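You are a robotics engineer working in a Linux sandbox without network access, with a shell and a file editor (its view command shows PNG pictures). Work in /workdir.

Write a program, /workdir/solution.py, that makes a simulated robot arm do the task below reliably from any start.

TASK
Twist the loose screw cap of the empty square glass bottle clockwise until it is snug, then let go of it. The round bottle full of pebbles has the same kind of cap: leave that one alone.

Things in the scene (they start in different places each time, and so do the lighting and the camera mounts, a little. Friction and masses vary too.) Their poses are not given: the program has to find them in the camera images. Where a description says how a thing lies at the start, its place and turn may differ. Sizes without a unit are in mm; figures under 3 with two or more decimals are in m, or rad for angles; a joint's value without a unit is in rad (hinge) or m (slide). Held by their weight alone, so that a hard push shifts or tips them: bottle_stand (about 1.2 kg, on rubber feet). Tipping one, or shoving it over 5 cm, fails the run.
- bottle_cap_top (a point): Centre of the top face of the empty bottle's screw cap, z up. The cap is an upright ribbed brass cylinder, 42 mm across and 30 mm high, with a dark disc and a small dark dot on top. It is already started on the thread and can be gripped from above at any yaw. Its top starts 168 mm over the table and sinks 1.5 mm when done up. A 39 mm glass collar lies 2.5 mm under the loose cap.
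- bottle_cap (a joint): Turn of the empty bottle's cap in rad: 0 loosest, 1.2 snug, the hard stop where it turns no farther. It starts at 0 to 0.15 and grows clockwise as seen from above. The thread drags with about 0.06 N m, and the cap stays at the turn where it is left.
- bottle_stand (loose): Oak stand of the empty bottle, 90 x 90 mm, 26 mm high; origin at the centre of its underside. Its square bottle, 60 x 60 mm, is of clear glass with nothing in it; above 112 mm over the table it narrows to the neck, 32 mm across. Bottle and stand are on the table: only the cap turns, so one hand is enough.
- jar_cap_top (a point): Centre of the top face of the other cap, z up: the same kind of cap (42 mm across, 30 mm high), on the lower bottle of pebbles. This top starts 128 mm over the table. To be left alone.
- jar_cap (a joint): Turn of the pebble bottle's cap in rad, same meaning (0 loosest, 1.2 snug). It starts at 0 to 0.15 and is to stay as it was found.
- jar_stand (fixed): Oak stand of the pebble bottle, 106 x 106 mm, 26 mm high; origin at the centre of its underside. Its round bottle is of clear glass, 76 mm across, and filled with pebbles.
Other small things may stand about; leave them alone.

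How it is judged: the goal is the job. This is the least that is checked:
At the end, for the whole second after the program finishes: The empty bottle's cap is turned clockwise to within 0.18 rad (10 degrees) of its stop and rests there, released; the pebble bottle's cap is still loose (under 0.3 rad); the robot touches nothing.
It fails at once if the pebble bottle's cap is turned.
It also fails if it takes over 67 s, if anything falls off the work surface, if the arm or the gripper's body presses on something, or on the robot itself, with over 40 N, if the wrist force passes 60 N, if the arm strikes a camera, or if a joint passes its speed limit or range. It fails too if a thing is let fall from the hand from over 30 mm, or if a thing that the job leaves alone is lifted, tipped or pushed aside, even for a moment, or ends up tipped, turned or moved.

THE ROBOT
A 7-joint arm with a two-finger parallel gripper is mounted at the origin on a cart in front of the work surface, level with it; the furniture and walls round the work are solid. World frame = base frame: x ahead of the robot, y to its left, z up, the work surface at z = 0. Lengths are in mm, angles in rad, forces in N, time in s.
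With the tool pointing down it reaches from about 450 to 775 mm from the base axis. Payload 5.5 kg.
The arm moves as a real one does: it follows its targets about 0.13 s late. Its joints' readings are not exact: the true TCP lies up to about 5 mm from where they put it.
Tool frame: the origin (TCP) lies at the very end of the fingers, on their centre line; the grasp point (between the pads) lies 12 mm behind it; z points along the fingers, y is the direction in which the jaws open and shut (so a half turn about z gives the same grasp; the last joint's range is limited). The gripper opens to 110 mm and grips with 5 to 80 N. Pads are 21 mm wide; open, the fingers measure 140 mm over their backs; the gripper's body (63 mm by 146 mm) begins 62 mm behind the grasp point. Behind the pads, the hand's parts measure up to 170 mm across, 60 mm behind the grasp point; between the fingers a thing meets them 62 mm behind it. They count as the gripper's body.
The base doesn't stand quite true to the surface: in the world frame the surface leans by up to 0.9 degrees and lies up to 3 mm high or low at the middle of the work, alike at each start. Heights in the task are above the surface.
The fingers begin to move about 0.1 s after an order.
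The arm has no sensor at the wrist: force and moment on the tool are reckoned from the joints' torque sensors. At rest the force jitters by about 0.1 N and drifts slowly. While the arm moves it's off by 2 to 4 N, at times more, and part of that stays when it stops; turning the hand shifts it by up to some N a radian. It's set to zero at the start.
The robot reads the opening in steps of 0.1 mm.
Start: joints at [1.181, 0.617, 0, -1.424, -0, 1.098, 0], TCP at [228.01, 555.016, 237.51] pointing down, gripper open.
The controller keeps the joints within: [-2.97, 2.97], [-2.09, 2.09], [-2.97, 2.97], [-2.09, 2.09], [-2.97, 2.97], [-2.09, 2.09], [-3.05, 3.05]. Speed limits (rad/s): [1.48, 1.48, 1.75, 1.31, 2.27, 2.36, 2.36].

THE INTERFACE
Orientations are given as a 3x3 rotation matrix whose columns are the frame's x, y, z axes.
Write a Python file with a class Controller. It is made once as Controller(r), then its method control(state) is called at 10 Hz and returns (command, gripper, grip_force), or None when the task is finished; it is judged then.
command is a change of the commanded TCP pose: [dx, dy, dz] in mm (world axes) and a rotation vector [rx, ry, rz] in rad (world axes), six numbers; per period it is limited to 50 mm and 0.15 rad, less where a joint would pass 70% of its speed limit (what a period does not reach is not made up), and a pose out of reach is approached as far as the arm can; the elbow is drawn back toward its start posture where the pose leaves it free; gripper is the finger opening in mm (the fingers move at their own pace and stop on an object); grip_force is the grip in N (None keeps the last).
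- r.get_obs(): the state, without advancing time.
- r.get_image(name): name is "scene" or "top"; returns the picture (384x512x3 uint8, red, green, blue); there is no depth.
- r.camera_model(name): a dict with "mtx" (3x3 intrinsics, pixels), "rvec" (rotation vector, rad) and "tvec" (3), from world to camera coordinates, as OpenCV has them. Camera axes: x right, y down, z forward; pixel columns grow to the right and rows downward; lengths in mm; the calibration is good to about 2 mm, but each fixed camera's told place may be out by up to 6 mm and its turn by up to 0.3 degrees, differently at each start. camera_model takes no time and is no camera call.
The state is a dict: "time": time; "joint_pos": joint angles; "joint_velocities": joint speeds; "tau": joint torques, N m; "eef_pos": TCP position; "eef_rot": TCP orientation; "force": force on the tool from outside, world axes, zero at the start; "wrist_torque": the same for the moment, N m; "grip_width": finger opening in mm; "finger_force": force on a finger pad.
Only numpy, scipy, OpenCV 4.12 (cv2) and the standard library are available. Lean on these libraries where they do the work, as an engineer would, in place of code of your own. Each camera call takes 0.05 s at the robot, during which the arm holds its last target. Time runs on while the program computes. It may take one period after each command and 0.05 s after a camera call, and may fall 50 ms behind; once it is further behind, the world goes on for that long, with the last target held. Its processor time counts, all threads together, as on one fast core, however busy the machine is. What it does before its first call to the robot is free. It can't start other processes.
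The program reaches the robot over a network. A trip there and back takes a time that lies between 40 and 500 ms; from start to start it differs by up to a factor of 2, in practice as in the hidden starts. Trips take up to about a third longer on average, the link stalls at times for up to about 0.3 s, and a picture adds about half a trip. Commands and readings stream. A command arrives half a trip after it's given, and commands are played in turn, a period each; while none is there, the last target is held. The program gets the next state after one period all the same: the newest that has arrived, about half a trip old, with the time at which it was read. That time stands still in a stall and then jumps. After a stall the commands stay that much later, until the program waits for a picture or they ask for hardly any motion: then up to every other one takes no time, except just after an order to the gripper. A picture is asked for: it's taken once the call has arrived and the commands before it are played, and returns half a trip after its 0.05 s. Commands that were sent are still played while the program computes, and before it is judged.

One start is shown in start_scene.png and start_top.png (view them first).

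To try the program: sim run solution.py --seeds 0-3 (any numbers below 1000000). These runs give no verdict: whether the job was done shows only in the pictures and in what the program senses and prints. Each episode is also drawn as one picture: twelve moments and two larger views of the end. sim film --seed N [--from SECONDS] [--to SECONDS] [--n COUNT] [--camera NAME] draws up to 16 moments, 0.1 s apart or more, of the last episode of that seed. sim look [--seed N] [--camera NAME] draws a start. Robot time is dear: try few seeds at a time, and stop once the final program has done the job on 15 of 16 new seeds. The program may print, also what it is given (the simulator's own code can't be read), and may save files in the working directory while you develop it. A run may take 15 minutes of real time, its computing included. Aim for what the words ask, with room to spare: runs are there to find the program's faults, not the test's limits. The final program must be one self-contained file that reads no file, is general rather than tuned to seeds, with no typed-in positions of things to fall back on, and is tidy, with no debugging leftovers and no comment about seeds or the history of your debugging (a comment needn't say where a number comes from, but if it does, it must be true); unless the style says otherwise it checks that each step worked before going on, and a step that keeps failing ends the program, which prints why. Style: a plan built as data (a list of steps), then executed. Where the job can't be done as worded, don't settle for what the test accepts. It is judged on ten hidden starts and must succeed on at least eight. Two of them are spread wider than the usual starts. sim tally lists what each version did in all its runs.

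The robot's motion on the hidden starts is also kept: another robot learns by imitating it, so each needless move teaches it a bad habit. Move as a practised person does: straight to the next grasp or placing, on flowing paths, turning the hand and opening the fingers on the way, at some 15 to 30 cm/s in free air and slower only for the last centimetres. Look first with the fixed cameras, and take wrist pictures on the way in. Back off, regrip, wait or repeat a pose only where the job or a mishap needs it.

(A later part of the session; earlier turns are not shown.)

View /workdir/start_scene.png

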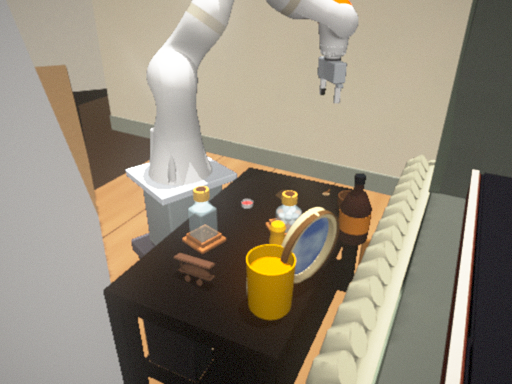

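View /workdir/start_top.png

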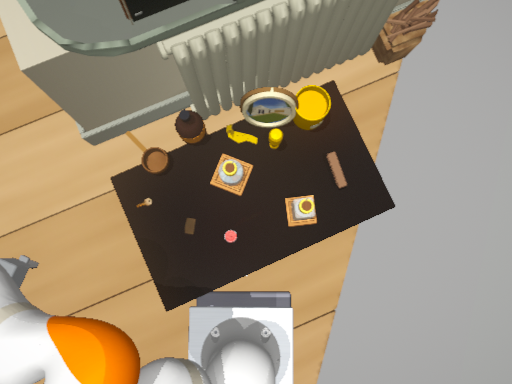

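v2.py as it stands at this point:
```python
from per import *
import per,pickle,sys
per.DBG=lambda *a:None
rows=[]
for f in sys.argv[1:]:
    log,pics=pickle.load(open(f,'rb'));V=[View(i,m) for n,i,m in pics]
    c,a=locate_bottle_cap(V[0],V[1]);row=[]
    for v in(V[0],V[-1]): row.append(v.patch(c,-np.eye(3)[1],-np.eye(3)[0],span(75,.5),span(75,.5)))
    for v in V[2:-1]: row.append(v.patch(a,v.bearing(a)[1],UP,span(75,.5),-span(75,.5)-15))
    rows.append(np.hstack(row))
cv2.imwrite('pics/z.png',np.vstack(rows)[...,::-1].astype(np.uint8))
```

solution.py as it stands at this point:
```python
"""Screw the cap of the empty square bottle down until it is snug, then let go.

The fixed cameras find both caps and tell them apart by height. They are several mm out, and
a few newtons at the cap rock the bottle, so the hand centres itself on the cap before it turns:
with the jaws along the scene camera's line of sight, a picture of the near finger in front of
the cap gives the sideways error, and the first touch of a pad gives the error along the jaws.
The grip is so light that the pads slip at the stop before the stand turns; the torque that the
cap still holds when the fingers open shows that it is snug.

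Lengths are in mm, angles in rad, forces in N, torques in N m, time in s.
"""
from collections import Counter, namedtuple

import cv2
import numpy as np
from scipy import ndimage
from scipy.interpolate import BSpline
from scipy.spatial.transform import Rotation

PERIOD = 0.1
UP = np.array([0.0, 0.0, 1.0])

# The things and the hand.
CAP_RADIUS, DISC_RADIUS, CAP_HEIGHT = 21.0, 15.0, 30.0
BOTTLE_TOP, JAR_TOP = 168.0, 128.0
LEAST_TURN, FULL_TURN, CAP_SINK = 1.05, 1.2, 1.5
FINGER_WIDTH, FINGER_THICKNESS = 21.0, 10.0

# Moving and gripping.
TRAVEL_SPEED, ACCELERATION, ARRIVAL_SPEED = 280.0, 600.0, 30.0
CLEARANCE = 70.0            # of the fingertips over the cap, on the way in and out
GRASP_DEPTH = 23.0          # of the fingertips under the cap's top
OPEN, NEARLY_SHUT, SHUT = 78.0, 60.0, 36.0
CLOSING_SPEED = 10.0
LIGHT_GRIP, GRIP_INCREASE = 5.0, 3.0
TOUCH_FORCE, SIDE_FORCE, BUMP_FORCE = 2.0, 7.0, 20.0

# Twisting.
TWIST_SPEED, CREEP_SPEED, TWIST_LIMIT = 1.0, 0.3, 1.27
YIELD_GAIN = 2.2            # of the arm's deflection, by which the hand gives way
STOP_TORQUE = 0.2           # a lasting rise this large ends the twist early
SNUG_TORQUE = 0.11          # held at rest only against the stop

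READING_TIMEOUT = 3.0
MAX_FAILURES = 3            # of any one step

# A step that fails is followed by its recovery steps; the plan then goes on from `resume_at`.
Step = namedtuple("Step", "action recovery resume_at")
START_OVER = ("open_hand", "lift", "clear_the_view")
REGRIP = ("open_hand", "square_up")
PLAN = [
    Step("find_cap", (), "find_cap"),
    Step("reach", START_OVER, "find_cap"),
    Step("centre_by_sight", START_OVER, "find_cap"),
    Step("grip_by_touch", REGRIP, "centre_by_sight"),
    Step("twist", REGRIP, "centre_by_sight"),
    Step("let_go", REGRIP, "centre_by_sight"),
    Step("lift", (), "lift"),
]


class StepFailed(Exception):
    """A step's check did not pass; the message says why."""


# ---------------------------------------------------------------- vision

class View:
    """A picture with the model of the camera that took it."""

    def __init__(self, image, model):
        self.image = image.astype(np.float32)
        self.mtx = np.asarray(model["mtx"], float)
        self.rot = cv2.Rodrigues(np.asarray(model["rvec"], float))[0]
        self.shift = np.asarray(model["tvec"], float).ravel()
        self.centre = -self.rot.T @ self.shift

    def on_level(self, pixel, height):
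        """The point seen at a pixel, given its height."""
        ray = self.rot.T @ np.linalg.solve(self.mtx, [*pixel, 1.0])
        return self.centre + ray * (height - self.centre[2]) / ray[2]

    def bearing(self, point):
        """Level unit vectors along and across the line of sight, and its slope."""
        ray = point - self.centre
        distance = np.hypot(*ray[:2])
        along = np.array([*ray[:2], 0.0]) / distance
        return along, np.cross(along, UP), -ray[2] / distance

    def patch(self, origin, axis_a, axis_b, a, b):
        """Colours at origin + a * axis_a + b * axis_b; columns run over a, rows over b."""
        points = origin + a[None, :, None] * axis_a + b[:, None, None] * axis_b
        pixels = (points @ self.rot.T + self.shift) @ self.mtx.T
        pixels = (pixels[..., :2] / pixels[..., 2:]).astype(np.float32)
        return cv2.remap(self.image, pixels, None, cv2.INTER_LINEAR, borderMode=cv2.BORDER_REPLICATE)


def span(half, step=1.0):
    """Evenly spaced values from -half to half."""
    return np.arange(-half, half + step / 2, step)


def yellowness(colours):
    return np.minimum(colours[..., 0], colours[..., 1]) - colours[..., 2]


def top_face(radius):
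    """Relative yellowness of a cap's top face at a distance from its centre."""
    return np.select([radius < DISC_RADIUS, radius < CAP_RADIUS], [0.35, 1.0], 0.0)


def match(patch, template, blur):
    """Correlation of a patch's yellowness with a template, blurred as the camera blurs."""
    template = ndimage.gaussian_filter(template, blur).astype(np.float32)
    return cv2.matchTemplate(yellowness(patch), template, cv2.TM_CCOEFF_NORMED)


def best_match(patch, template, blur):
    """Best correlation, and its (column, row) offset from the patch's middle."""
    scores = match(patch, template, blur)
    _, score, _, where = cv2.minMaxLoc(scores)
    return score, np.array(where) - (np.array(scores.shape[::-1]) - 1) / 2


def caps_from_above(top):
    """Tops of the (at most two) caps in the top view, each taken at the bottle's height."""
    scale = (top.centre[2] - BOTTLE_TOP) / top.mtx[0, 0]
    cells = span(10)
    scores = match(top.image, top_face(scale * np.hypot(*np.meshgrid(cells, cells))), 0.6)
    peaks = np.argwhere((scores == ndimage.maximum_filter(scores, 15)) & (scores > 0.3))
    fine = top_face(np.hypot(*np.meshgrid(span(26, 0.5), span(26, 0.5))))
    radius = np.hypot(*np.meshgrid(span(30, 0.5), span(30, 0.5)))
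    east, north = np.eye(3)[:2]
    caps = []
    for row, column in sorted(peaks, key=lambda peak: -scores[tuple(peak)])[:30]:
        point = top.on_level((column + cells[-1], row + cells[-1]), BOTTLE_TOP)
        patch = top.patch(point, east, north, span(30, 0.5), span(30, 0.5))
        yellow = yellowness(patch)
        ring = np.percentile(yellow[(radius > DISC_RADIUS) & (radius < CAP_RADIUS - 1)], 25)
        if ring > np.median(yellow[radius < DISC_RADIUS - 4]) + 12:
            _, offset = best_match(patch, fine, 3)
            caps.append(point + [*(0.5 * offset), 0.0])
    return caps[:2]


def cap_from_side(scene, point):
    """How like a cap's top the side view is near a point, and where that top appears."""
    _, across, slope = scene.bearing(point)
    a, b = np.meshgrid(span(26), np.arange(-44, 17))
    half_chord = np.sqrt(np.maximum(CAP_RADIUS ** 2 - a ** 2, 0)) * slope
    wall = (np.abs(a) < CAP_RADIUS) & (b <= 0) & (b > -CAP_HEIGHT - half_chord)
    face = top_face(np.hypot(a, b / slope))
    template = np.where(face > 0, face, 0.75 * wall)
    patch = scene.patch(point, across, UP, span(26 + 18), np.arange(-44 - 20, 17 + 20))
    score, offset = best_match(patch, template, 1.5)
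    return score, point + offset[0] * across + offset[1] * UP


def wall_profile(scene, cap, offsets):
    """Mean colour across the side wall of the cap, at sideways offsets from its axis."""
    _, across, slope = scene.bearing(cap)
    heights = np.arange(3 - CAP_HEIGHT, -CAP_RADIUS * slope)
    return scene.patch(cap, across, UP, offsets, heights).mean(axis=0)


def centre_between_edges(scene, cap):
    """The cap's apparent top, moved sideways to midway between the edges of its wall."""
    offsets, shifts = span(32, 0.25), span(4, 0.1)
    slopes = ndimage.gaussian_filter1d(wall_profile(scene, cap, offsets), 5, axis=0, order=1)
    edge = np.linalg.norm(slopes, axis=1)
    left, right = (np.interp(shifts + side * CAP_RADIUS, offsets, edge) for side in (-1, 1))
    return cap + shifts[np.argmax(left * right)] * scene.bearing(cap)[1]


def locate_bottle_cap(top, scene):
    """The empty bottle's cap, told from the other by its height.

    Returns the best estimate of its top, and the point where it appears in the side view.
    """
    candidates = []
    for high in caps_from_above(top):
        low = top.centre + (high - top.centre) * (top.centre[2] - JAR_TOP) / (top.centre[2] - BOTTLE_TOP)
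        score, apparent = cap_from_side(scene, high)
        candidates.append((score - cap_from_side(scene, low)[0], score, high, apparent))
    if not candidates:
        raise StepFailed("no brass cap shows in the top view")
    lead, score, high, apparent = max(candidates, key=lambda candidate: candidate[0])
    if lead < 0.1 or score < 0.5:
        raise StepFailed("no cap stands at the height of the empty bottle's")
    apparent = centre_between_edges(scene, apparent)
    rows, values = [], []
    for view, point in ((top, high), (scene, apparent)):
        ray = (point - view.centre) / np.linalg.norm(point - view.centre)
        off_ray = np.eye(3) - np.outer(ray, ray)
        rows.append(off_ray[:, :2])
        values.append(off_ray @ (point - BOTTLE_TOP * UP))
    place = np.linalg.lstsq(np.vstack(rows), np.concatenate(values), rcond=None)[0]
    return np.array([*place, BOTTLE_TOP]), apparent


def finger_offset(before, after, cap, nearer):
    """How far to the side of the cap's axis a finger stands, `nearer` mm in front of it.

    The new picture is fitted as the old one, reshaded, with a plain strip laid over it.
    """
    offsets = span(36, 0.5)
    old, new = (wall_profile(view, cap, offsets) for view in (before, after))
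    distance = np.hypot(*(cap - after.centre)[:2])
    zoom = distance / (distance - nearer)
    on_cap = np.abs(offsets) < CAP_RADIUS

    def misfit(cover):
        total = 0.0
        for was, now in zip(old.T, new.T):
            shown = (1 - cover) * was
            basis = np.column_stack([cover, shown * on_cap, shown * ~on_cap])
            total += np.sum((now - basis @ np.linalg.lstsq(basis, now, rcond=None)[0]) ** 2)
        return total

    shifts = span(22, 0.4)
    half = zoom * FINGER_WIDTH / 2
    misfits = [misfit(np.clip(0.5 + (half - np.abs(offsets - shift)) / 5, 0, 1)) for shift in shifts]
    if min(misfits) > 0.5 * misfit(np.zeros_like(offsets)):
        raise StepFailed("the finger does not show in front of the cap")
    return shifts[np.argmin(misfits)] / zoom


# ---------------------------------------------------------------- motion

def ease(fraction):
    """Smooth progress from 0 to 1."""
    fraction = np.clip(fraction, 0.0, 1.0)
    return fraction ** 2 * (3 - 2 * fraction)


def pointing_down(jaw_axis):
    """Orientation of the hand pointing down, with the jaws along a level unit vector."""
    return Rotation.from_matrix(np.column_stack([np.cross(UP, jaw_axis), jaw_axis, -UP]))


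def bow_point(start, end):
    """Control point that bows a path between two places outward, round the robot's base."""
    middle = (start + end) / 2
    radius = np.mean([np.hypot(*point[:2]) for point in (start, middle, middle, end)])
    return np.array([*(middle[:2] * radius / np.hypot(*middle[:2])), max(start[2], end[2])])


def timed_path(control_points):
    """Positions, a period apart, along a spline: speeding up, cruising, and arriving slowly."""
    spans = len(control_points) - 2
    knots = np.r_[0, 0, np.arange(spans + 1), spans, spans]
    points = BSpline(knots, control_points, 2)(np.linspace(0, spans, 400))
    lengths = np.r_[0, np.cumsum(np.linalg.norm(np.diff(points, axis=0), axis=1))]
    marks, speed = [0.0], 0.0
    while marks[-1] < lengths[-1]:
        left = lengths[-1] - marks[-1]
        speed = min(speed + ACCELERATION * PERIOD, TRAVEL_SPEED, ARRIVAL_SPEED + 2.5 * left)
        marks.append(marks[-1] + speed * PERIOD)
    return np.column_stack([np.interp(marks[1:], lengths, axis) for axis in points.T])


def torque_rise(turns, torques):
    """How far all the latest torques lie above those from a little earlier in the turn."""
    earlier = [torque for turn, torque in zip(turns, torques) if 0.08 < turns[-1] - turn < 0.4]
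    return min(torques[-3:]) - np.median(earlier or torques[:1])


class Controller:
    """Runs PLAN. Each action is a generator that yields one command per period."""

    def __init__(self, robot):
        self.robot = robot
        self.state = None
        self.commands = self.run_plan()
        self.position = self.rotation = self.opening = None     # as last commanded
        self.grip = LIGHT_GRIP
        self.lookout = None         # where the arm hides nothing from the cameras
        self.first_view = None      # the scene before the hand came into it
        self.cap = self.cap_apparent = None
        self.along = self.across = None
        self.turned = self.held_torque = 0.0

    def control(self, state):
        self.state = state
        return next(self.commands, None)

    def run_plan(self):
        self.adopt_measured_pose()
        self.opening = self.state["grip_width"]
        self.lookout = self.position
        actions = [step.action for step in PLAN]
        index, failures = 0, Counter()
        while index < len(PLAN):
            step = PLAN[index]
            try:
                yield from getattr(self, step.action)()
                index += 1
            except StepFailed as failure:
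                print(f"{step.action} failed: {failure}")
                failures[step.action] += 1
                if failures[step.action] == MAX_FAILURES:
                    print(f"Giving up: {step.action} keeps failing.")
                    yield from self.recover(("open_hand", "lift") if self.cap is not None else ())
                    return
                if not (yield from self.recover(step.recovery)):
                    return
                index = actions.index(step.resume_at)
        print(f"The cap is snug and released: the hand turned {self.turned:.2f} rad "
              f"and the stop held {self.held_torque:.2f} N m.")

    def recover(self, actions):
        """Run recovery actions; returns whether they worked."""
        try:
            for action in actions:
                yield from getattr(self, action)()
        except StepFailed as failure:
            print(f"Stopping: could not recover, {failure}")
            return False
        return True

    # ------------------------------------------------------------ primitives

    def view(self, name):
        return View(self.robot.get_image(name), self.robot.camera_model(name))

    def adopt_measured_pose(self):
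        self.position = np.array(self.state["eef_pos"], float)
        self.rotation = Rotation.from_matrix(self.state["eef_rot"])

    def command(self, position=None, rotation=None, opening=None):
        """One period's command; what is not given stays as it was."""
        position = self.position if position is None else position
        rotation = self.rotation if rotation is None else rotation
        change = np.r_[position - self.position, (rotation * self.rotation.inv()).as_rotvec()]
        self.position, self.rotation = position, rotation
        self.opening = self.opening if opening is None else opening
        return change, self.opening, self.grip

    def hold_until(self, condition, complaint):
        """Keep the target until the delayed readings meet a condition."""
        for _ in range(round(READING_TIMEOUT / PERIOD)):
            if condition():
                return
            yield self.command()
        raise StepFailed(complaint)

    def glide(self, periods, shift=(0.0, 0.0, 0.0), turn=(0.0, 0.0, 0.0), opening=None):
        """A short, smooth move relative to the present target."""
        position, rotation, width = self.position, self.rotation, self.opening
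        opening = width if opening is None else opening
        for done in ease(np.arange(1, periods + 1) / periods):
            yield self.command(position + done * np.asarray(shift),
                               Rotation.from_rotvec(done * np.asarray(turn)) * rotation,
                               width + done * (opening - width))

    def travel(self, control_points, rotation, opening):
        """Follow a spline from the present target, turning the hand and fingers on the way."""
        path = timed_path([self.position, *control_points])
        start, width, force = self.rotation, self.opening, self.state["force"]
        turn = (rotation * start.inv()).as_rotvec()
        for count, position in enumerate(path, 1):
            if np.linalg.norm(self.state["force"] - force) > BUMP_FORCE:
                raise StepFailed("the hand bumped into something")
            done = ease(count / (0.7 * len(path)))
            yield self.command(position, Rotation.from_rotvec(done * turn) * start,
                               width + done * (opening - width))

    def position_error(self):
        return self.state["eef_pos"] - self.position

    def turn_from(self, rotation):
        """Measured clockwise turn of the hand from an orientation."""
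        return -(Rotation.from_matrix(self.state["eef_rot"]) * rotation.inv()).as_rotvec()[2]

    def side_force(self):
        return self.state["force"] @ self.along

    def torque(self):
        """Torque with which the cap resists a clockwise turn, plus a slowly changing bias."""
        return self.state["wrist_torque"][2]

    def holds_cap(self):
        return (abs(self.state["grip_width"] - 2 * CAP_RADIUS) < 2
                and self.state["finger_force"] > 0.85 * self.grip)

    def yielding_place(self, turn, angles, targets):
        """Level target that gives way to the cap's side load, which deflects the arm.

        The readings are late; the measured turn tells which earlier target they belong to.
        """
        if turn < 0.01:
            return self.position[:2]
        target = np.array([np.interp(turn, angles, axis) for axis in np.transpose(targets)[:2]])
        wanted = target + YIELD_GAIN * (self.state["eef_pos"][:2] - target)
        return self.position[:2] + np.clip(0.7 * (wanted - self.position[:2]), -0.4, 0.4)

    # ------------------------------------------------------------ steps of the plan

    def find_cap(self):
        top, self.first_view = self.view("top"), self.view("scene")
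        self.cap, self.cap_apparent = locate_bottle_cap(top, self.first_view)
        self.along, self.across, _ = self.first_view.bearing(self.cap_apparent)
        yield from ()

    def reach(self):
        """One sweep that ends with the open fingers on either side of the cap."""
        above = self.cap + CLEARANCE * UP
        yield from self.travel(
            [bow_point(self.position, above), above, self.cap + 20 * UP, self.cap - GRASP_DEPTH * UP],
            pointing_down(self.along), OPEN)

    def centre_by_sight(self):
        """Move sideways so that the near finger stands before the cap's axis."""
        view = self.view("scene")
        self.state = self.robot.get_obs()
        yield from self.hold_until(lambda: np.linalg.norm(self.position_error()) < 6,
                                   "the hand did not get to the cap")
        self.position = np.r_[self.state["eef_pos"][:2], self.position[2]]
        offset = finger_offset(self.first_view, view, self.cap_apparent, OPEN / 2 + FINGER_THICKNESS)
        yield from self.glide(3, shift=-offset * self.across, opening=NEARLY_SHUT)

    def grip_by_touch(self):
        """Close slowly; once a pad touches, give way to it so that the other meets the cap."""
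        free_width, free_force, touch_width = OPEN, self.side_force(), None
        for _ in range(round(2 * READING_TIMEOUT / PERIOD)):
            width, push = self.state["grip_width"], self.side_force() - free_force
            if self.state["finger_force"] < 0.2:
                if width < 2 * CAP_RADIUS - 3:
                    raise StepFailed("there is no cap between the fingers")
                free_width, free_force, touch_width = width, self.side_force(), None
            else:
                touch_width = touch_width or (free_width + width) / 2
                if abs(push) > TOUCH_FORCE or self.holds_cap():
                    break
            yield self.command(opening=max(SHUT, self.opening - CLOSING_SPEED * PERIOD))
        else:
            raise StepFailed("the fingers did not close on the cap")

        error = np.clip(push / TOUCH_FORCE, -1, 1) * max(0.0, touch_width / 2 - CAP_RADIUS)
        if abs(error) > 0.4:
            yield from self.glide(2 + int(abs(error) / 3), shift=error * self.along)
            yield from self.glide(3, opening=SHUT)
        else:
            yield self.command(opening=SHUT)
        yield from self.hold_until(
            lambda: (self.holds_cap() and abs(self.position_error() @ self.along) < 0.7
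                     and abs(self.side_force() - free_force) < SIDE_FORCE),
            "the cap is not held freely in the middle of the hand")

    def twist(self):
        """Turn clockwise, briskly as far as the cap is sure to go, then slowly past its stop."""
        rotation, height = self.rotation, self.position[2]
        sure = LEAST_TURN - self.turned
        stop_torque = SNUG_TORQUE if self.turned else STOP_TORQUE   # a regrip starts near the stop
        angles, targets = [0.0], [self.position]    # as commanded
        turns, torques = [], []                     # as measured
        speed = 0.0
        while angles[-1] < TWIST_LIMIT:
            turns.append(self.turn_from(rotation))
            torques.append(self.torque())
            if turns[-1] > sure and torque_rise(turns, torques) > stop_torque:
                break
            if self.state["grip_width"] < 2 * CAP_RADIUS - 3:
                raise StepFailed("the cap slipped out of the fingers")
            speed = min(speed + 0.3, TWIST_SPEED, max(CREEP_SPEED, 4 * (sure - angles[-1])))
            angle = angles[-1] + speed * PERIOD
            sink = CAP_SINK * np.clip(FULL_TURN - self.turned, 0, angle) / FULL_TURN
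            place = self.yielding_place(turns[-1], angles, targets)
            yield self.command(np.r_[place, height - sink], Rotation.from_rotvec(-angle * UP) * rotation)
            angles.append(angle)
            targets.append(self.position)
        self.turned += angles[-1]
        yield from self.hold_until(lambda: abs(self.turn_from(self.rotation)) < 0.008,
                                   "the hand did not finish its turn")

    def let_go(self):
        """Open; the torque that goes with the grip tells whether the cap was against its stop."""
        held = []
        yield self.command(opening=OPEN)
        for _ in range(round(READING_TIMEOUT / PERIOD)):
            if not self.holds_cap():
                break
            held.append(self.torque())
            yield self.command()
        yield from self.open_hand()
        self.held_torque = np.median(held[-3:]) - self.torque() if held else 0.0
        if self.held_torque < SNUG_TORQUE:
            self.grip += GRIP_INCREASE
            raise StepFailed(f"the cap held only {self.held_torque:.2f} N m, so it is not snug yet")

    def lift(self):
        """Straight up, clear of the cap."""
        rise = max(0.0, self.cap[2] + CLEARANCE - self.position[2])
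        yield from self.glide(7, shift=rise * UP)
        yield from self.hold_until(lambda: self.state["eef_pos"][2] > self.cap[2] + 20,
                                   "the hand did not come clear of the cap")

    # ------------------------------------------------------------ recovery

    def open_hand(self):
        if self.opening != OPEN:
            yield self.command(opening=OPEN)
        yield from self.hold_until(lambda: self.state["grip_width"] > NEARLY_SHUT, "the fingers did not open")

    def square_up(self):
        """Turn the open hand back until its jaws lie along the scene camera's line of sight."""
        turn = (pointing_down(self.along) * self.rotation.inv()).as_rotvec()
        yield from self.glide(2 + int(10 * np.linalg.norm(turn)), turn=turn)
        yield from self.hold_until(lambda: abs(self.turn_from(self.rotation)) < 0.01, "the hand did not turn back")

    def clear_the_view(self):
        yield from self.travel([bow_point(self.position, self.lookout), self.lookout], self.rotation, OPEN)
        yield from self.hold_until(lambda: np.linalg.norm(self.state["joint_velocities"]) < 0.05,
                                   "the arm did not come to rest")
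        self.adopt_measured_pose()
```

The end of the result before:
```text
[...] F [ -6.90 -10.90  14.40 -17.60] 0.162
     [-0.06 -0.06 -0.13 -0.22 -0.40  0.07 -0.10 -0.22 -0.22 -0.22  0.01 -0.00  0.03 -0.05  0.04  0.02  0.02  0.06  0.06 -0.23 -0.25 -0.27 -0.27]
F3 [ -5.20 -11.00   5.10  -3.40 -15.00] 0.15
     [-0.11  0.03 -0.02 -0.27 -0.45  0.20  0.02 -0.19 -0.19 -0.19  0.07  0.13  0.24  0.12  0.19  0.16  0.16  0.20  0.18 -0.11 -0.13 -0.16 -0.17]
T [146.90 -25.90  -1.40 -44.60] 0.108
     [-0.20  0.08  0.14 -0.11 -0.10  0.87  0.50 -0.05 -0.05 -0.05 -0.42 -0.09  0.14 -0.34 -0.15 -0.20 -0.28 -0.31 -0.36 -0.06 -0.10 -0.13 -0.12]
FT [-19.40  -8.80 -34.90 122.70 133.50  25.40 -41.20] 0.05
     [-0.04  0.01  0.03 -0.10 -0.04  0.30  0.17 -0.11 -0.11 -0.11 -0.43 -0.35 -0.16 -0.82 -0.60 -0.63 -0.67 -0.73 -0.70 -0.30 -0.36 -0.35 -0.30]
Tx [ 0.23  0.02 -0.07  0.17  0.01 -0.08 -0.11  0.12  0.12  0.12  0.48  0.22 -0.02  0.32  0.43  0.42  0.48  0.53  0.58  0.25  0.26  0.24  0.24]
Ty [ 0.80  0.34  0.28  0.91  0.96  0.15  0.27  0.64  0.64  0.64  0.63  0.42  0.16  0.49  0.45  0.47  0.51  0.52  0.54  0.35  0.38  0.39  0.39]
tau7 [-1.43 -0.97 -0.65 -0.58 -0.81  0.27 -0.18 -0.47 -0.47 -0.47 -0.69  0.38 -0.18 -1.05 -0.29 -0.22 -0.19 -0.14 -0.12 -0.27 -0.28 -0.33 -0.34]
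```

```bash
cd /workdir; cat > an3.py <<'E'
import pickle,sys,numpy as np
from scipy.spatial.transform import Rotation as Ro
np.set_printoptions(precision=2,suppress=True,linewidth=250,floatmode='fixed',sign=' ')
for f in sys.argv[1:]:
    log,_=pickle.load(open(f,'rb'));print(f)
    def d(a,b):
        p=b['eef_pos'];r=np.r_[p[:2],0]/np.hypot(*p[:2]);B=np.array([r,np.cross([0,0,1],r),[0,0,1]])
        return f"ff{a['finger_force']:.1f} dp {B@(a['eef_pos']-p)} drot {B@(Ro.from_matrix(a['eef_rot'])*Ro.from_matrix(b['eef_rot']).inv()).as_rotvec()*1e3} F {B@(a['force']-b['force'])} T {B@(a['wrist_torque']-b['wrist_torque'])}"
    S=[l[1] for l in log]
    for i in range(1,len(S)):
        if S[i]['finger_force']>0 and S[i-1]['finger_force']==0:
            for k in range(3): print(' touch',d(S[i+k],S[i-1]))
        if S[i]['finger_force']==0 and S[i-1]['finger_force']>4:
            for k in(-4,-3,-2,-1,0): print(' rel  ',d(S[i+k],S[i+1]))
E
python3 an3.py log_*
```

```text
log_495_207.pkl
 touch ff1.3 dp [ 0.07 -0.13  0.04] drot [-0.15 -0.20 -0.12] F [ 0.62 -2.66  0.06] T [-0.49 -0.21  0.02]
 touch ff1.9 dp [ 0.12 -0.23  0.07] drot [-0.25 -0.34 -0.22] F [ 1.58 -4.51  2.12] T [-0.65 -0.05  0.15]
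 touch ff2.2 dp [ 0.22 -0.33  0.13] drot [-0.32 -0.58 -0.29] F [ 2.18 -5.10  3.35] T [-0.80 -0.21  0.17]
 touch ff5.0 dp [ 0.06 -0.13  0.00] drot [-0.01 -0.03  0.08] F [ 0.24 -0.53  0.47] T [-0.22 -0.12 -0.04]
 touch ff5.0 dp [ 0.08 -0.20  0.01] drot [-0.03 -0.05  0.07] F [ 0.34 -0.60  0.57] T [-0.08  0.04  0.01]
 touch ff5.0 dp [ 0.09 -0.20  0.01] drot [-0.03 -0.06 -1.23] F [ 0.84 -0.82  1.20] T [-0.02  0.20  0.10]
 rel   ff5.0 dp [-0.02  0.06  0.00] drot [ 0.02 -0.02 16.20] F [ 0.54 -0.66  0.26] T [-0.11 -0.02  0.18]
 rel   ff5.0 dp [ 0.00  0.00  0.00] drot [-0.05 -0.03  4.24] F [ 0.29 -0.67  0.43] T [ 0.00 -0.03  0.22]
 rel   ff5.0 dp [ 0.02 -0.02  0.00] drot [-0.06 -0.06  1.13] F [ 1.55 -0.59  0.01] T [-0.06  0.10 -0.07]
 rel   ff5.0 dp [ 0.02 -0.01  0.00] drot [-0.04 -0.05  0.39] F [ 0.61  0.01 -0.14] T [-0.07  0.01  0.10]
 rel   ff0.0 dp [ 0.00 -0.00  0.00] drot [-0.01 -0.01  0.07] F [ 0.15 -0.07 -0.01] T [-0.00  0.02 -0.04]
 touch ff0.7 dp [ 0.00  0.00  0.00] drot [ 0.00 -0.00  0.00] F [-0.25  0.59  0.16] T [ 0.21  0.08  0.01]
 touch ff8.0 dp [-0.01  0.03  0.01] drot [ 0.04  0.02  0.02] F [-0.22  0.34 -0.05] T [ 0.12  0.00  0.03]
 touch ff8.0 dp [-0.01  0.03  0.01] drot [ 0.04  0.02  0.02] F [-0.22  0.34 -0.05] T [ 0.12  0.00  0.03]
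 rel   ff8.0 dp [-0.00  0.02  0.01] drot [-0.02  0.00 11.68] F [-0.19 -0.17 -1.97] T [-0.18 -0.44  0.30]
 rel   ff8.0 dp [-0.00  0.03  0.00] drot [-0.02  0.01  2.78] F [ 0.47  0.26 -0.20] T [-0.09 -0.01  0.16]
 rel   ff8.0 dp [ 0.00 -0.03  0.00] drot [-0.06  0.00  0.75] F [-0.10 -0.63  0.18] T [-0.04  0.00  0.34]
 rel   ff8.0 dp [-0.00  0.01  0.00] drot [-0.00  0.00  0.36] F [-0.10 -0.76  0.08] T [-0.05 -0.01  0.33]
 rel   ff0.0 dp [-0.00  0.01  0.00] drot [-0.01  0.01  0.23] F [-0.11 -0.09  0.22] T [ 0.04  0.06  0.03]
log_568_-99.pkl
 touch ff0.6 dp [-0.03  0.01 -0.01] drot [ 0.01  0.11  0.01] F [-1.37 -0.11  0.01] T [ 0.26  0.08  0.08]
 touch ff1.9 dp [-0.20  0.12 -0.02] drot [ 0.14  0.59  0.10] F [-3.25  1.38  1.68] T [ 0.53  0.57  0.09]
 touch ff2.9 dp [-0.30  0.21 -0.01] drot [ 0.25  0.91  0.18] F [-4.19  2.00  3.67] T [ 0.78  0.97  0.25]
 rel   ff5.0 dp [-0.09  0.13 -0.03] drot [ 0.12  0.28  0.93] F [-1.21  1.82 -0.18] T [ 0.14  0.12  0.11]
 rel   ff5.0 dp [-0.09  0.13 -0.03] drot [ 0.12  0.27  0.47] F [-1.13  1.90  0.01] T [ 0.19  0.17  0.10]
 rel   ff5.0 dp [-0.09  0.12 -0.03] drot [ 0.12  0.26  0.29] F [-1.40  1.95  0.05] T [ 0.24  0.19  0.15]
 rel   ff5.0 dp [-0.09  0.12 -0.04] drot [ 0.12  0.26  0.28] F [-1.26  1.73  0.33] T [ 0.28  0.22  0.16]
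 rel   ff0.0 dp [-0.01  0.01 -0.00] drot [ 0.00  0.01  0.02] F [-0.12 -0.03  0.01] T [-0.01 -0.03  0.03]
```

```bash
cd /workdir; python3 - <<'E'
s=open('solution.py').read()
def rep(a,b):
    global s
    assert s.count(a)==1,a
    s=s.replace(a,b)
def cut(a,b,new=''):
    global s
    i=s.index(a);j=s.index(b,i);s=s[:i]+new+s[j:]
rep("""the torque that the
cap still holds when the fingers open shows that it is snug.""","""how far the wrist
springs back when the fingers open shows whether the cap was against its stop.""")
rep("LEAST_TURN, FULL_TURN, CAP_SINK = 1.05, 1.2, 1.5","FULL_TURN, CAP_SINK = 1.2, 1.5")
rep("FINGER_WIDTH, FINGER_THICKNESS = 21.0, 10.0\n","""FINGER_WIDTH, FINGER_THICKNESS = 21.0, 10.0
WRIST_STIFFNESS = 1000.0    # about the vertical, per rad
SWING_YAW = 0.0009          # yaw per mm by which a side load swings the hand round the base
""")
rep("LIGHT_GRIP, GRIP_INCREASE = 5.0, 3.0\n","")
cut("# Twisting.","READING_TIMEOUT","""# Twisting. The later twists are used only if the cap is not snug after the one before.
Twist = namedtuple("Twist", "grip turn")
TWISTS = [Twist(5.0, FULL_TURN + 0.08), Twist(8.0, 0.25), Twist(11.0, 1.0)]
TWIST_SPEED, CREEP_SPEED = 1.0, 0.3
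CREEP_TURN = 0.23           # the last part of a twist, in which the stop is met
YIELD_GAIN = 2.2            # of the arm's deflection, by which the hand gives way
SNUG_TORQUE = 0.09          # more than the thread's drag holds at rest

""")
cut("def torque_rise","class Controller",'''def load_torque(loaded, free):
    """Torque that resisted a clockwise turn, from the hand's pose with and without the load.

    The arm's deflection is far steadier than the torque reckoned from its joints' sensors.
    """
    yaw = Rotation.from_matrix(loaded["eef_rot"] @ free["eef_rot"].T).as_rotvec()[2]
    tangent = np.cross(UP, free["eef_pos"])
    swing = (loaded["eef_pos"] - free["eef_pos"]) @ tangent / np.linalg.norm(tangent)
    return WRIST_STIFFNESS * (yaw - SWING_YAW * swing)


''')
rep("        self.grip = LIGHT_GRIP\n","        self.attempt = 0            # index into TWISTS\n")
rep("self.turned = self.held_torque = 0.0","self.held_torque = 0.0")
cut('        print(f"The cap is snug',"    def recover",'        print(f"The cap is snug and released; its stop held {self.held_torque:.2f} N m.")\n\n')
rep("return change, self.opening, self.grip","return change, self.opening, TWISTS[self.attempt].grip")
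rep("0.85 * self.grip","0.85 * TWISTS[self.attempt].grip")
cut("    def torque(self)","    def holds_cap")
cut("    def twist(self)","    def lift(self)",'''    def twist(self):
        """Turn clockwise, briskly at first, then slowly onto the stop, and hold there a moment."""
        rotation, height = self.rotation, self.position[2]
        turn = TWISTS[self.attempt].turn
        angles, targets, speed = [0.0], [self.position], 0.0
        while angles[-1] < turn:
            if self.state["grip_width"] < 2 * CAP_RADIUS - 3:
                raise StepFailed("the cap slipped out of the fingers")
            speed = min(speed + 0.3, TWIST_SPEED, max(CREEP_SPEED, 4 * (turn - CREEP_TURN - angles[-1])))
            angle = min(turn, angles[-1] + speed * PERIOD)
            place = self.yielding_place(self.turn_from(rotation), angles, targets)
            sink = CAP_SINK * min(1.0, angle / FULL_TURN)
            yield self.command(np.r_[place, height - sink], Rotation.from_rotvec(-angle * UP) * rotation)
            angles.append(angle)
            targets.append(self.position)
        yield from self.hold_until(lambda: abs(self.turn_from(self.rotation)) < 0.008,
                                   "the hand did not finish its turn")
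        yield from self.glide(2)

    def let_go(self):
        """Open; the load that goes with the grip tells whether the cap was against its stop."""
        loaded = self.state
        for _ in range(round(READING_TIMEOUT / PERIOD)):
            if not self.holds_cap():
                break
            loaded = self.state
            yield self.command(opening=OPEN)
        yield from self.open_hand()
        self.held_torque = load_torque(loaded, self.state)
        if self.held_torque < SNUG_TORQUE:
            self.attempt = min(self.attempt + 1, len(TWISTS) - 1)
            raise StepFailed(f"the cap held only {self.held_torque:.2f} N m, so it is not snug yet")

''')
rep('''self.state["grip_width"] > NEARLY_SHUT, "the fingers''','''self.state["grip_width"] > OPEN - 10, "the fingers''')
open('solution.py','w').write(s)
E
python3 -m pyflakes solution.py 2>/dev/null; rm log_*
cat solution.py dev_tail.py > dev.py; sim run dev.py --seeds 101,105 | grep -v drawn
(cat solution.py; echo 'TWISTS[0]=Twist(5.0,0.97)'; cat dev_tail.py) > dev2.py; sim run dev2.py --seeds 9,103 | grep -v drawn; python3 v3.py log_*
```

```text
seed 101: ran (17.22 s)
  peaks (forces smoothed over 0.04 s; joint_speed as a share of its limit): {'wrist_N': 9.22, 'joint_speed': 0.38}
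  printed:
    The cap is snug and released; its stop held 0.15 N m.
    end 11.1667
    log_568_-99.pkl
seed 105: ran (14.05 s)
  peaks (forces smoothed over 0.04 s; joint_speed as a share of its limit): {'wrist_N': 5.29, 'joint_speed': 0.38}
  printed:
    The cap is snug and released; its stop held 0.18 N m.
    end 8.9167
    log_495_207.pkl
2 run
seed 9: ran (23.71 s)
  peaks (forces smoothed over 0.04 s; joint_speed as a share of its limit): {'wrist_N': 9.1, 'joint_speed': 0.46}
  printed:
    let_go failed: the cap held only 0.06 N m, so it is not snug yet
    The cap is snug and released; its stop held 0.26 N m.
    end 16.1083
    log_439_-157.pkl
seed 103: ran (25.95 s)
  peaks (forces smoothed over 0.04 s; joint_speed as a share of its limit): {'wrist_N': 4.64, 'joint_speed': 0.46}
  printed:
    let_go failed: the cap held only 0.04 N m, so it is not snug yet
    The cap is snug and released; its stop held 0.27 N m.
    end 17.6917
    log_473_-250.pkl
2 run
log_439_-157.pkl dot 1.06 stand turn 0.05 shift 0.5  jar dot 0.00
log_473_-250.pkl dot 1.20 stand turn 0.07 shift 0.5  jar dot 0.00
log_495_207.pkl dot 1.12 stand turn 0.00 shift 0.6  jar dot 0.00
log_568_-99.pkl dot 1.08 stand turn 0.01 shift 0.1  jar dot -0.02
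```

```bash
cd /workdir; sim run solution.py --seeds 200-207 | grep -v -e printed
```

```text
seed 200: ran (11.65 s)
  peaks (forces smoothed over 0.04 s; joint_speed as a share of its limit): {'wrist_N': 7.46, 'joint_speed': 0.37}
    The cap is snug and released; its stop held 0.20 N m.
seed 201: ran (12.19 s)
  peaks (forces smoothed over 0.04 s; joint_speed as a share of its limit): {'wrist_N': 6.81, 'joint_speed': 0.38}
    The cap is snug and released; its stop held 0.16 N m.
seed 202: ran (10.4 s)
  peaks (forces smoothed over 0.04 s; joint_speed as a share of its limit): {'wrist_N': 6.43, 'joint_speed': 0.37}
    The cap is snug and released; its stop held 0.19 N m.
seed 203: ran (11.54 s)
  peaks (forces smoothed over 0.04 s; joint_speed as a share of its limit): {'wrist_N': 9.78, 'joint_speed': 0.38}
    The cap is snug and released; its stop held 0.18 N m.
seed 204: ran (10.8 s)
  peaks (forces smoothed over 0.04 s; joint_speed as a share of its limit): {'wrist_N': 6.68, 'joint_speed': 0.38}
    The cap is snug and released; its stop held 0.16 N m.
seed 205: ran (11.96 s)
  peaks (forces smoothed over 0.04 s; joint_speed as a share of its limit): {'wrist_N': 5.44, 'joint_speed': 0.38}
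    The cap is snug and released; its stop held 0.17 N m.
seed 206: ran (11.52 s)
  peaks (forces smoothed over 0.04 s; joint_speed as a share of its limit): {'wrist_N': 4.86, 'joint_speed': 0.38}
    The cap is snug and released; its stop held 0.16 N m.
seed 207: ran (11.8 s)
  peaks (forces smoothed over 0.04 s; joint_speed as a share of its limit): {'wrist_N': 5.07, 'joint_speed': 0.38}
    The cap is snug and released; its stop held 0.16 N m.
seed 200 drawn, picture: /workdir/pics/film_53_200.png
seed 201 drawn, picture: /workdir/pics/film_53_201.png
seed 202 drawn, picture: /workdir/pics/film_53_202.png
seed 203 drawn, picture: /workdir/pics/film_53_203.png
seed 204 drawn, picture: /workdir/pics/film_53_204.png
seed 205 drawn, picture: /workdir/pics/film_53_205.png
seed 206 drawn, picture: /workdir/pics/film_53_206.png
seed 207 drawn, picture: /workdir/pics/film_53_207.png
8 run
```

```bash
cd /workdir; sim run solution.py --seeds 208-215 | grep -v -e printed; sim tally | tail -8; python3 - <<'E'
import cv2,glob,numpy as np
fs=sorted(glob.glob('pics/film_*_2[01][0-9].png'),key=lambda f:f[-7:])
T=[]
for f in fs:
    im=cv2.imread(f)[675:,600:][130:400,160:520];im=cv2.resize(im,None,fx=1.25,fy=1.25);cv2.putText(im,f[-7:-4],(5,20),0,.7,(0,255,0),2);T.append(im)
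cv2.imwrite('pics/z.png',np.vstack([np.hstack(T[i:i+4]) for i in range(0,16,4)]))
E
```

View /workdir/pics/z.png

View /workdir/pics/film_53_203.png

```text
seed 208: ran (10.86 s)
  peaks (forces smoothed over 0.04 s; joint_speed as a share of its limit): {'wrist_N': 4.19, 'joint_speed': 0.37}
    The cap is snug and released; its stop held 0.20 N m.
seed 209: ran (12.67 s)
  peaks (forces smoothed over 0.04 s; joint_speed as a share of its limit): {'wrist_N': 3.73, 'joint_speed': 0.38}
    The cap is snug and released; its stop held 0.17 N m.
seed 210: ran (11.89 s)
  peaks (forces smoothed over 0.04 s; joint_speed as a share of its limit): {'wrist_N': 9.88, 'joint_speed': 0.42}
    The cap is snug and released; its stop held 0.15 N m.
seed 211: ran (11.1 s)
  peaks (forces smoothed over 0.04 s; joint_speed as a share of its limit): {'wrist_N': 6.79, 'joint_speed': 0.38}
    The cap is snug and released; its stop held 0.16 N m.
seed 212: ran (11.7 s)
  peaks (forces smoothed over 0.04 s; joint_speed as a share of its limit): {'wrist_N': 8.22, 'joint_speed': 0.4}
    The cap is snug and released; its stop held 0.18 N m.
seed 213: ran (12.15 s)
  peaks (forces smoothed over 0.04 s; joint_speed as a share of its limit): {'wrist_N': 8.31, 'joint_speed': 0.38}
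    The cap is snug and released; its stop held 0.19 N m.
seed 214: ran (11.23 s)
  peaks (forces smoothed over 0.04 s; joint_speed as a share of its limit): {'wrist_N': 7.7, 'joint_speed': 0.38}
    The cap is snug and released; its stop held 0.18 N m.
seed 215: ran (11.84 s)
  peaks (forces smoothed over 0.04 s; joint_speed as a share of its limit): {'wrist_N': 5.81, 'joint_speed': 0.38}
    The cap is snug and released; its stop held 0.17 N m.
seed 208 drawn, picture: /workdir/pics/film_61_208.png
seed 209 drawn, picture: /workdir/pics/film_61_209.png
seed 210 drawn, picture: /workdir/pics/film_61_210.png
seed 211 drawn, picture: /workdir/pics/film_61_211.png
seed 212 drawn, picture: /workdir/pics/film_61_212.png
seed 213 drawn, picture: /workdir/pics/film_61_213.png
seed 214 drawn, picture: /workdir/pics/film_61_214.png
seed 215 drawn, picture: /workdir/pics/film_61_215.png
8 run
version 7, forced.py: 1 runs, on seeds 3; peak wrist force 8 N, highest fall 0 mm, largest shift of a thing to be left alone 0 mm
version 8, dev.py: 1 runs, on seeds 3; peak wrist force 8 N, highest fall 0 mm, largest shift of a thing to be left alone 0 mm
version 9, dev.py: 1 runs, on seeds 3; peak wrist force 8 N, highest fall 0 mm, largest shift of a thing to be left alone 0 mm
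version 10, solution.py: 8 runs, on seeds 100-107; peak wrist force 9 N, highest fall 0 mm, largest shift of a thing to be left alone 0 mm
version 11, dev.py: 2 runs, on seeds 101,105; peak wrist force 9 N, highest fall 0 mm, largest shift of a thing to be left alone 0 mm
version 12, dev.py: 2 runs, on seeds 101,105; peak wrist force 9 N, highest fall 0 mm, largest shift of a thing to be left alone 0 mm
version 13, dev2.py: 2 runs, on seeds 9,103; peak wrist force 9 N, highest fall 0 mm, largest shift of a thing to be left alone 0 mm
version 14, solution.py as it stands: 16 runs, on seeds 200-215; peak wrist force 10 N, highest fall 0 mm, largest shift of a thing to be left alone 0 mm
```

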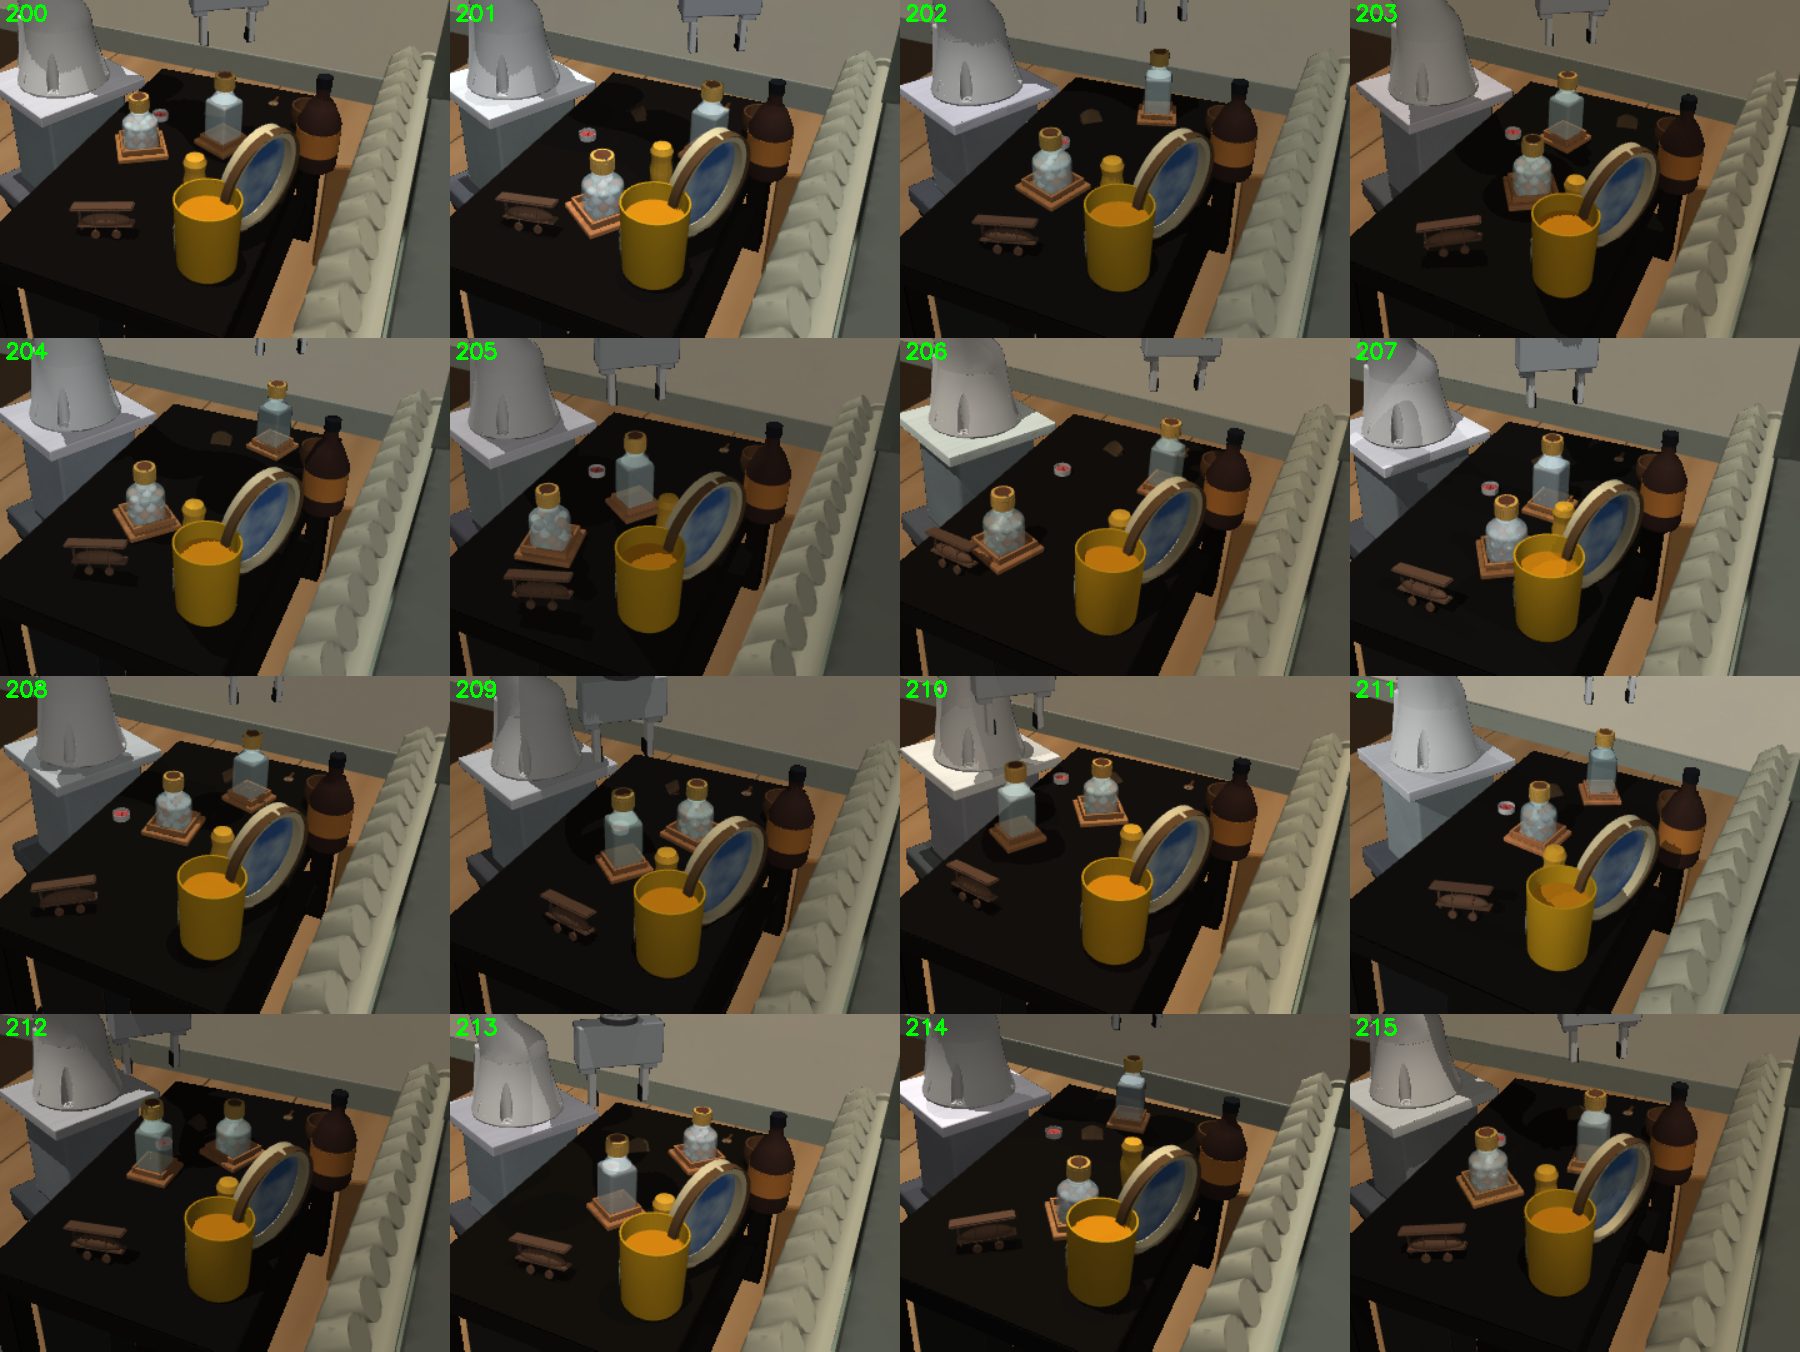

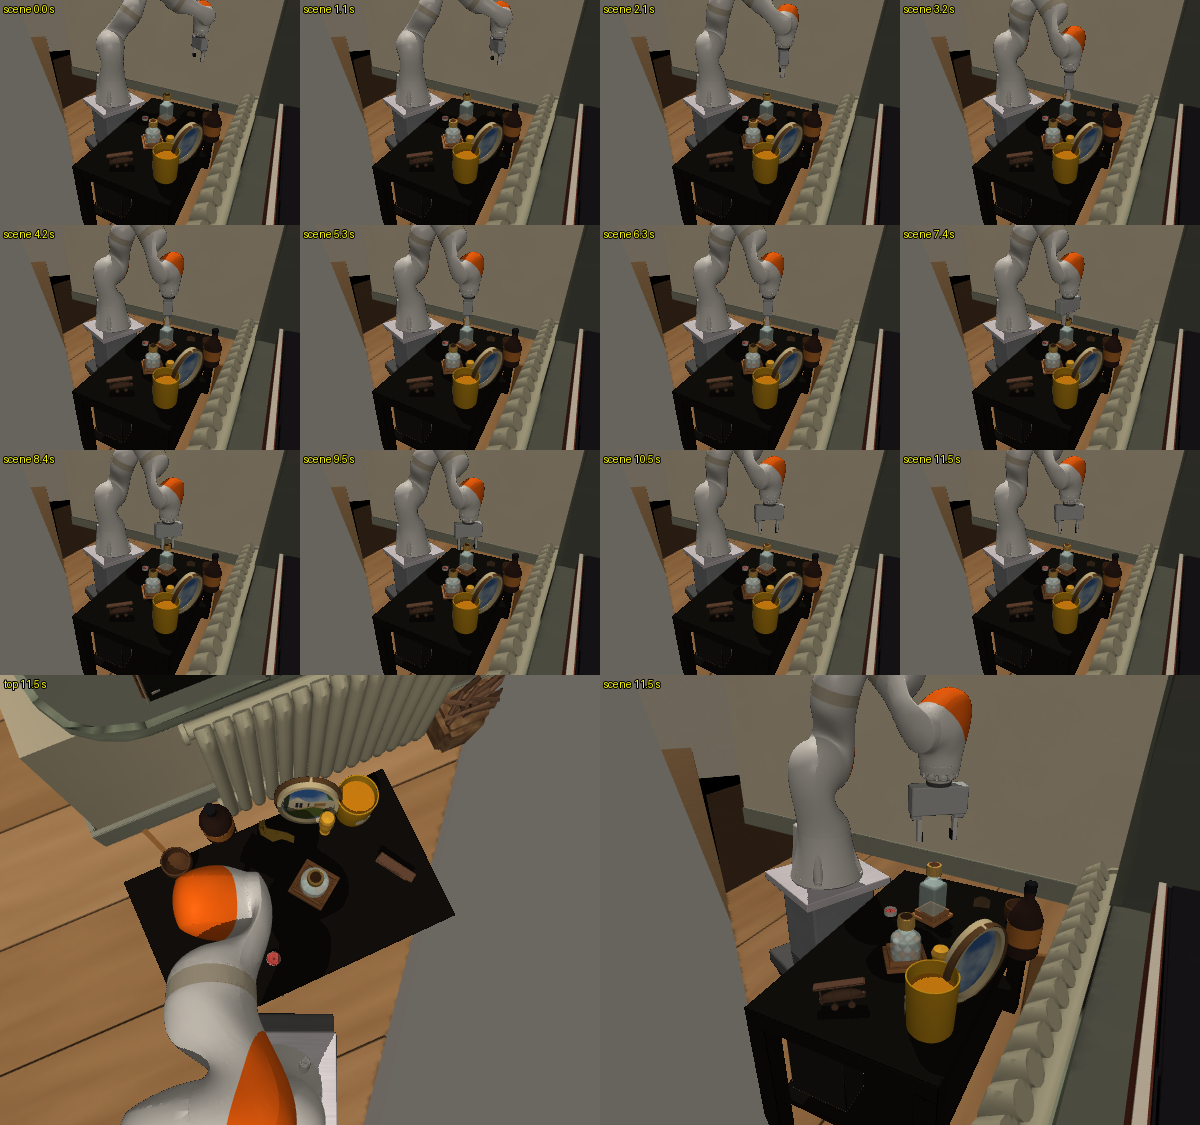

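```bash
cd /workdir; python3 - <<'E'
import re
s=open('solution.py').read()
names=set(re.findall(r'\b[A-Z][A-Z_]{2,}\b',s))|set(re.findall(r'def (\w+)',s))
print('used once:',[n for n in names if len(re.findall(r'\b'+n+r'\b',s))<2]);print(len(s.splitlines()),'lines',re.findall(r'seed|DBG|pickle|open\(',s))
E
sed -n 1,62p solution.py; mkdir -p scratch; mv an*.py cap.py dev*.py exp* forced* mont.py per.py show*.py st.py st2.py tp.py v?.py z.py log_* data scratch/; ls
```

```text
used once: ['TM_CCOEFF_NORMED', 'INTER_LINEAR', 'BORDER_REPLICATE', 'control']
510 lines []
"""Screw the cap of the empty square bottle down until it is snug, then let go.

The fixed cameras find both caps and tell them apart by height. They are several mm out, and
a few newtons at the cap rock the bottle, so the hand centres itself on the cap before it turns:
with the jaws along the scene camera's line of sight, a picture of the near finger in front of
the cap gives the sideways error, and the first touch of a pad gives the error along the jaws.
The grip is so light that the pads slip at the stop before the stand turns; how far the wrist
springs back when the fingers open shows whether the cap was against its stop.

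Lengths are in mm, angles in rad, forces in N, torques in N m, time in s.
"""
from collections import Counter, namedtuple

import cv2
import numpy as np
from scipy import ndimage
from scipy.interpolate import BSpline
from scipy.spatial.transform import Rotation

PERIOD = 0.1
UP = np.array([0.0, 0.0, 1.0])

# The things and the hand.
CAP_RADIUS, DISC_RADIUS, CAP_HEIGHT = 21.0, 15.0, 30.0
BOTTLE_TOP, JAR_TOP = 168.0, 128.0
FULL_TURN, CAP_SINK = 1.2, 1.5
FINGER_WIDTH, FINGER_THICKNESS = 21.0, 10.0
WRIST_STIFFNESS = 1000.0    # about the vertical, per rad
SWING_YAW = 0.0009          # yaw per mm by which a side load swings the hand round the base

# Moving and gripping.
TRAVEL_SPEED, ACCELERATION, ARRIVAL_SPEED = 280.0, 600.0, 30.0
CLEARANCE = 70.0            # of the fingertips over the cap, on the way in and out
GRASP_DEPTH = 23.0          # of the fingertips under the cap's top
OPEN, NEARLY_SHUT, SHUT = 78.0, 60.0, 36.0
CLOSING_SPEED = 10.0
TOUCH_FORCE, SIDE_FORCE, BUMP_FORCE = 2.0, 7.0, 20.0

# Twisting. The later twists are used only if the cap is not snug after the one before.
Twist = namedtuple("Twist", "grip turn")
TWISTS = [Twist(5.0, FULL_TURN + 0.08), Twist(8.0, 0.25), Twist(11.0, 1.0)]
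TWIST_SPEED, CREEP_SPEED = 1.0, 0.3
CREEP_TURN = 0.23           # the last part of a twist, in which the stop is met
YIELD_GAIN = 2.2            # of the arm's deflection, by which the hand gives way
SNUG_TORQUE = 0.09          # more than the thread's drag holds at rest

READING_TIMEOUT = 3.0
MAX_FAILURES = 3            # of any one step

# A step that fails is followed by its recovery steps; the plan then goes on from `resume_at`.
Step = namedtuple("Step", "action recovery resume_at")
START_OVER = ("open_hand", "lift", "clear_the_view")
REGRIP = ("open_hand", "square_up")
PLAN = [
    Step("find_cap", (), "find_cap"),
    Step("reach", START_OVER, "find_cap"),
    Step("centre_by_sight", START_OVER, "find_cap"),
    Step("grip_by_touch", REGRIP, "centre_by_sight"),
    Step("twist", REGRIP, "centre_by_sight"),
    Step("let_go", REGRIP, "centre_by_sight"),
    Step("lift", (), "lift"),
]
pics
scratch
solution.py
start_scene.png
start_top.png
```

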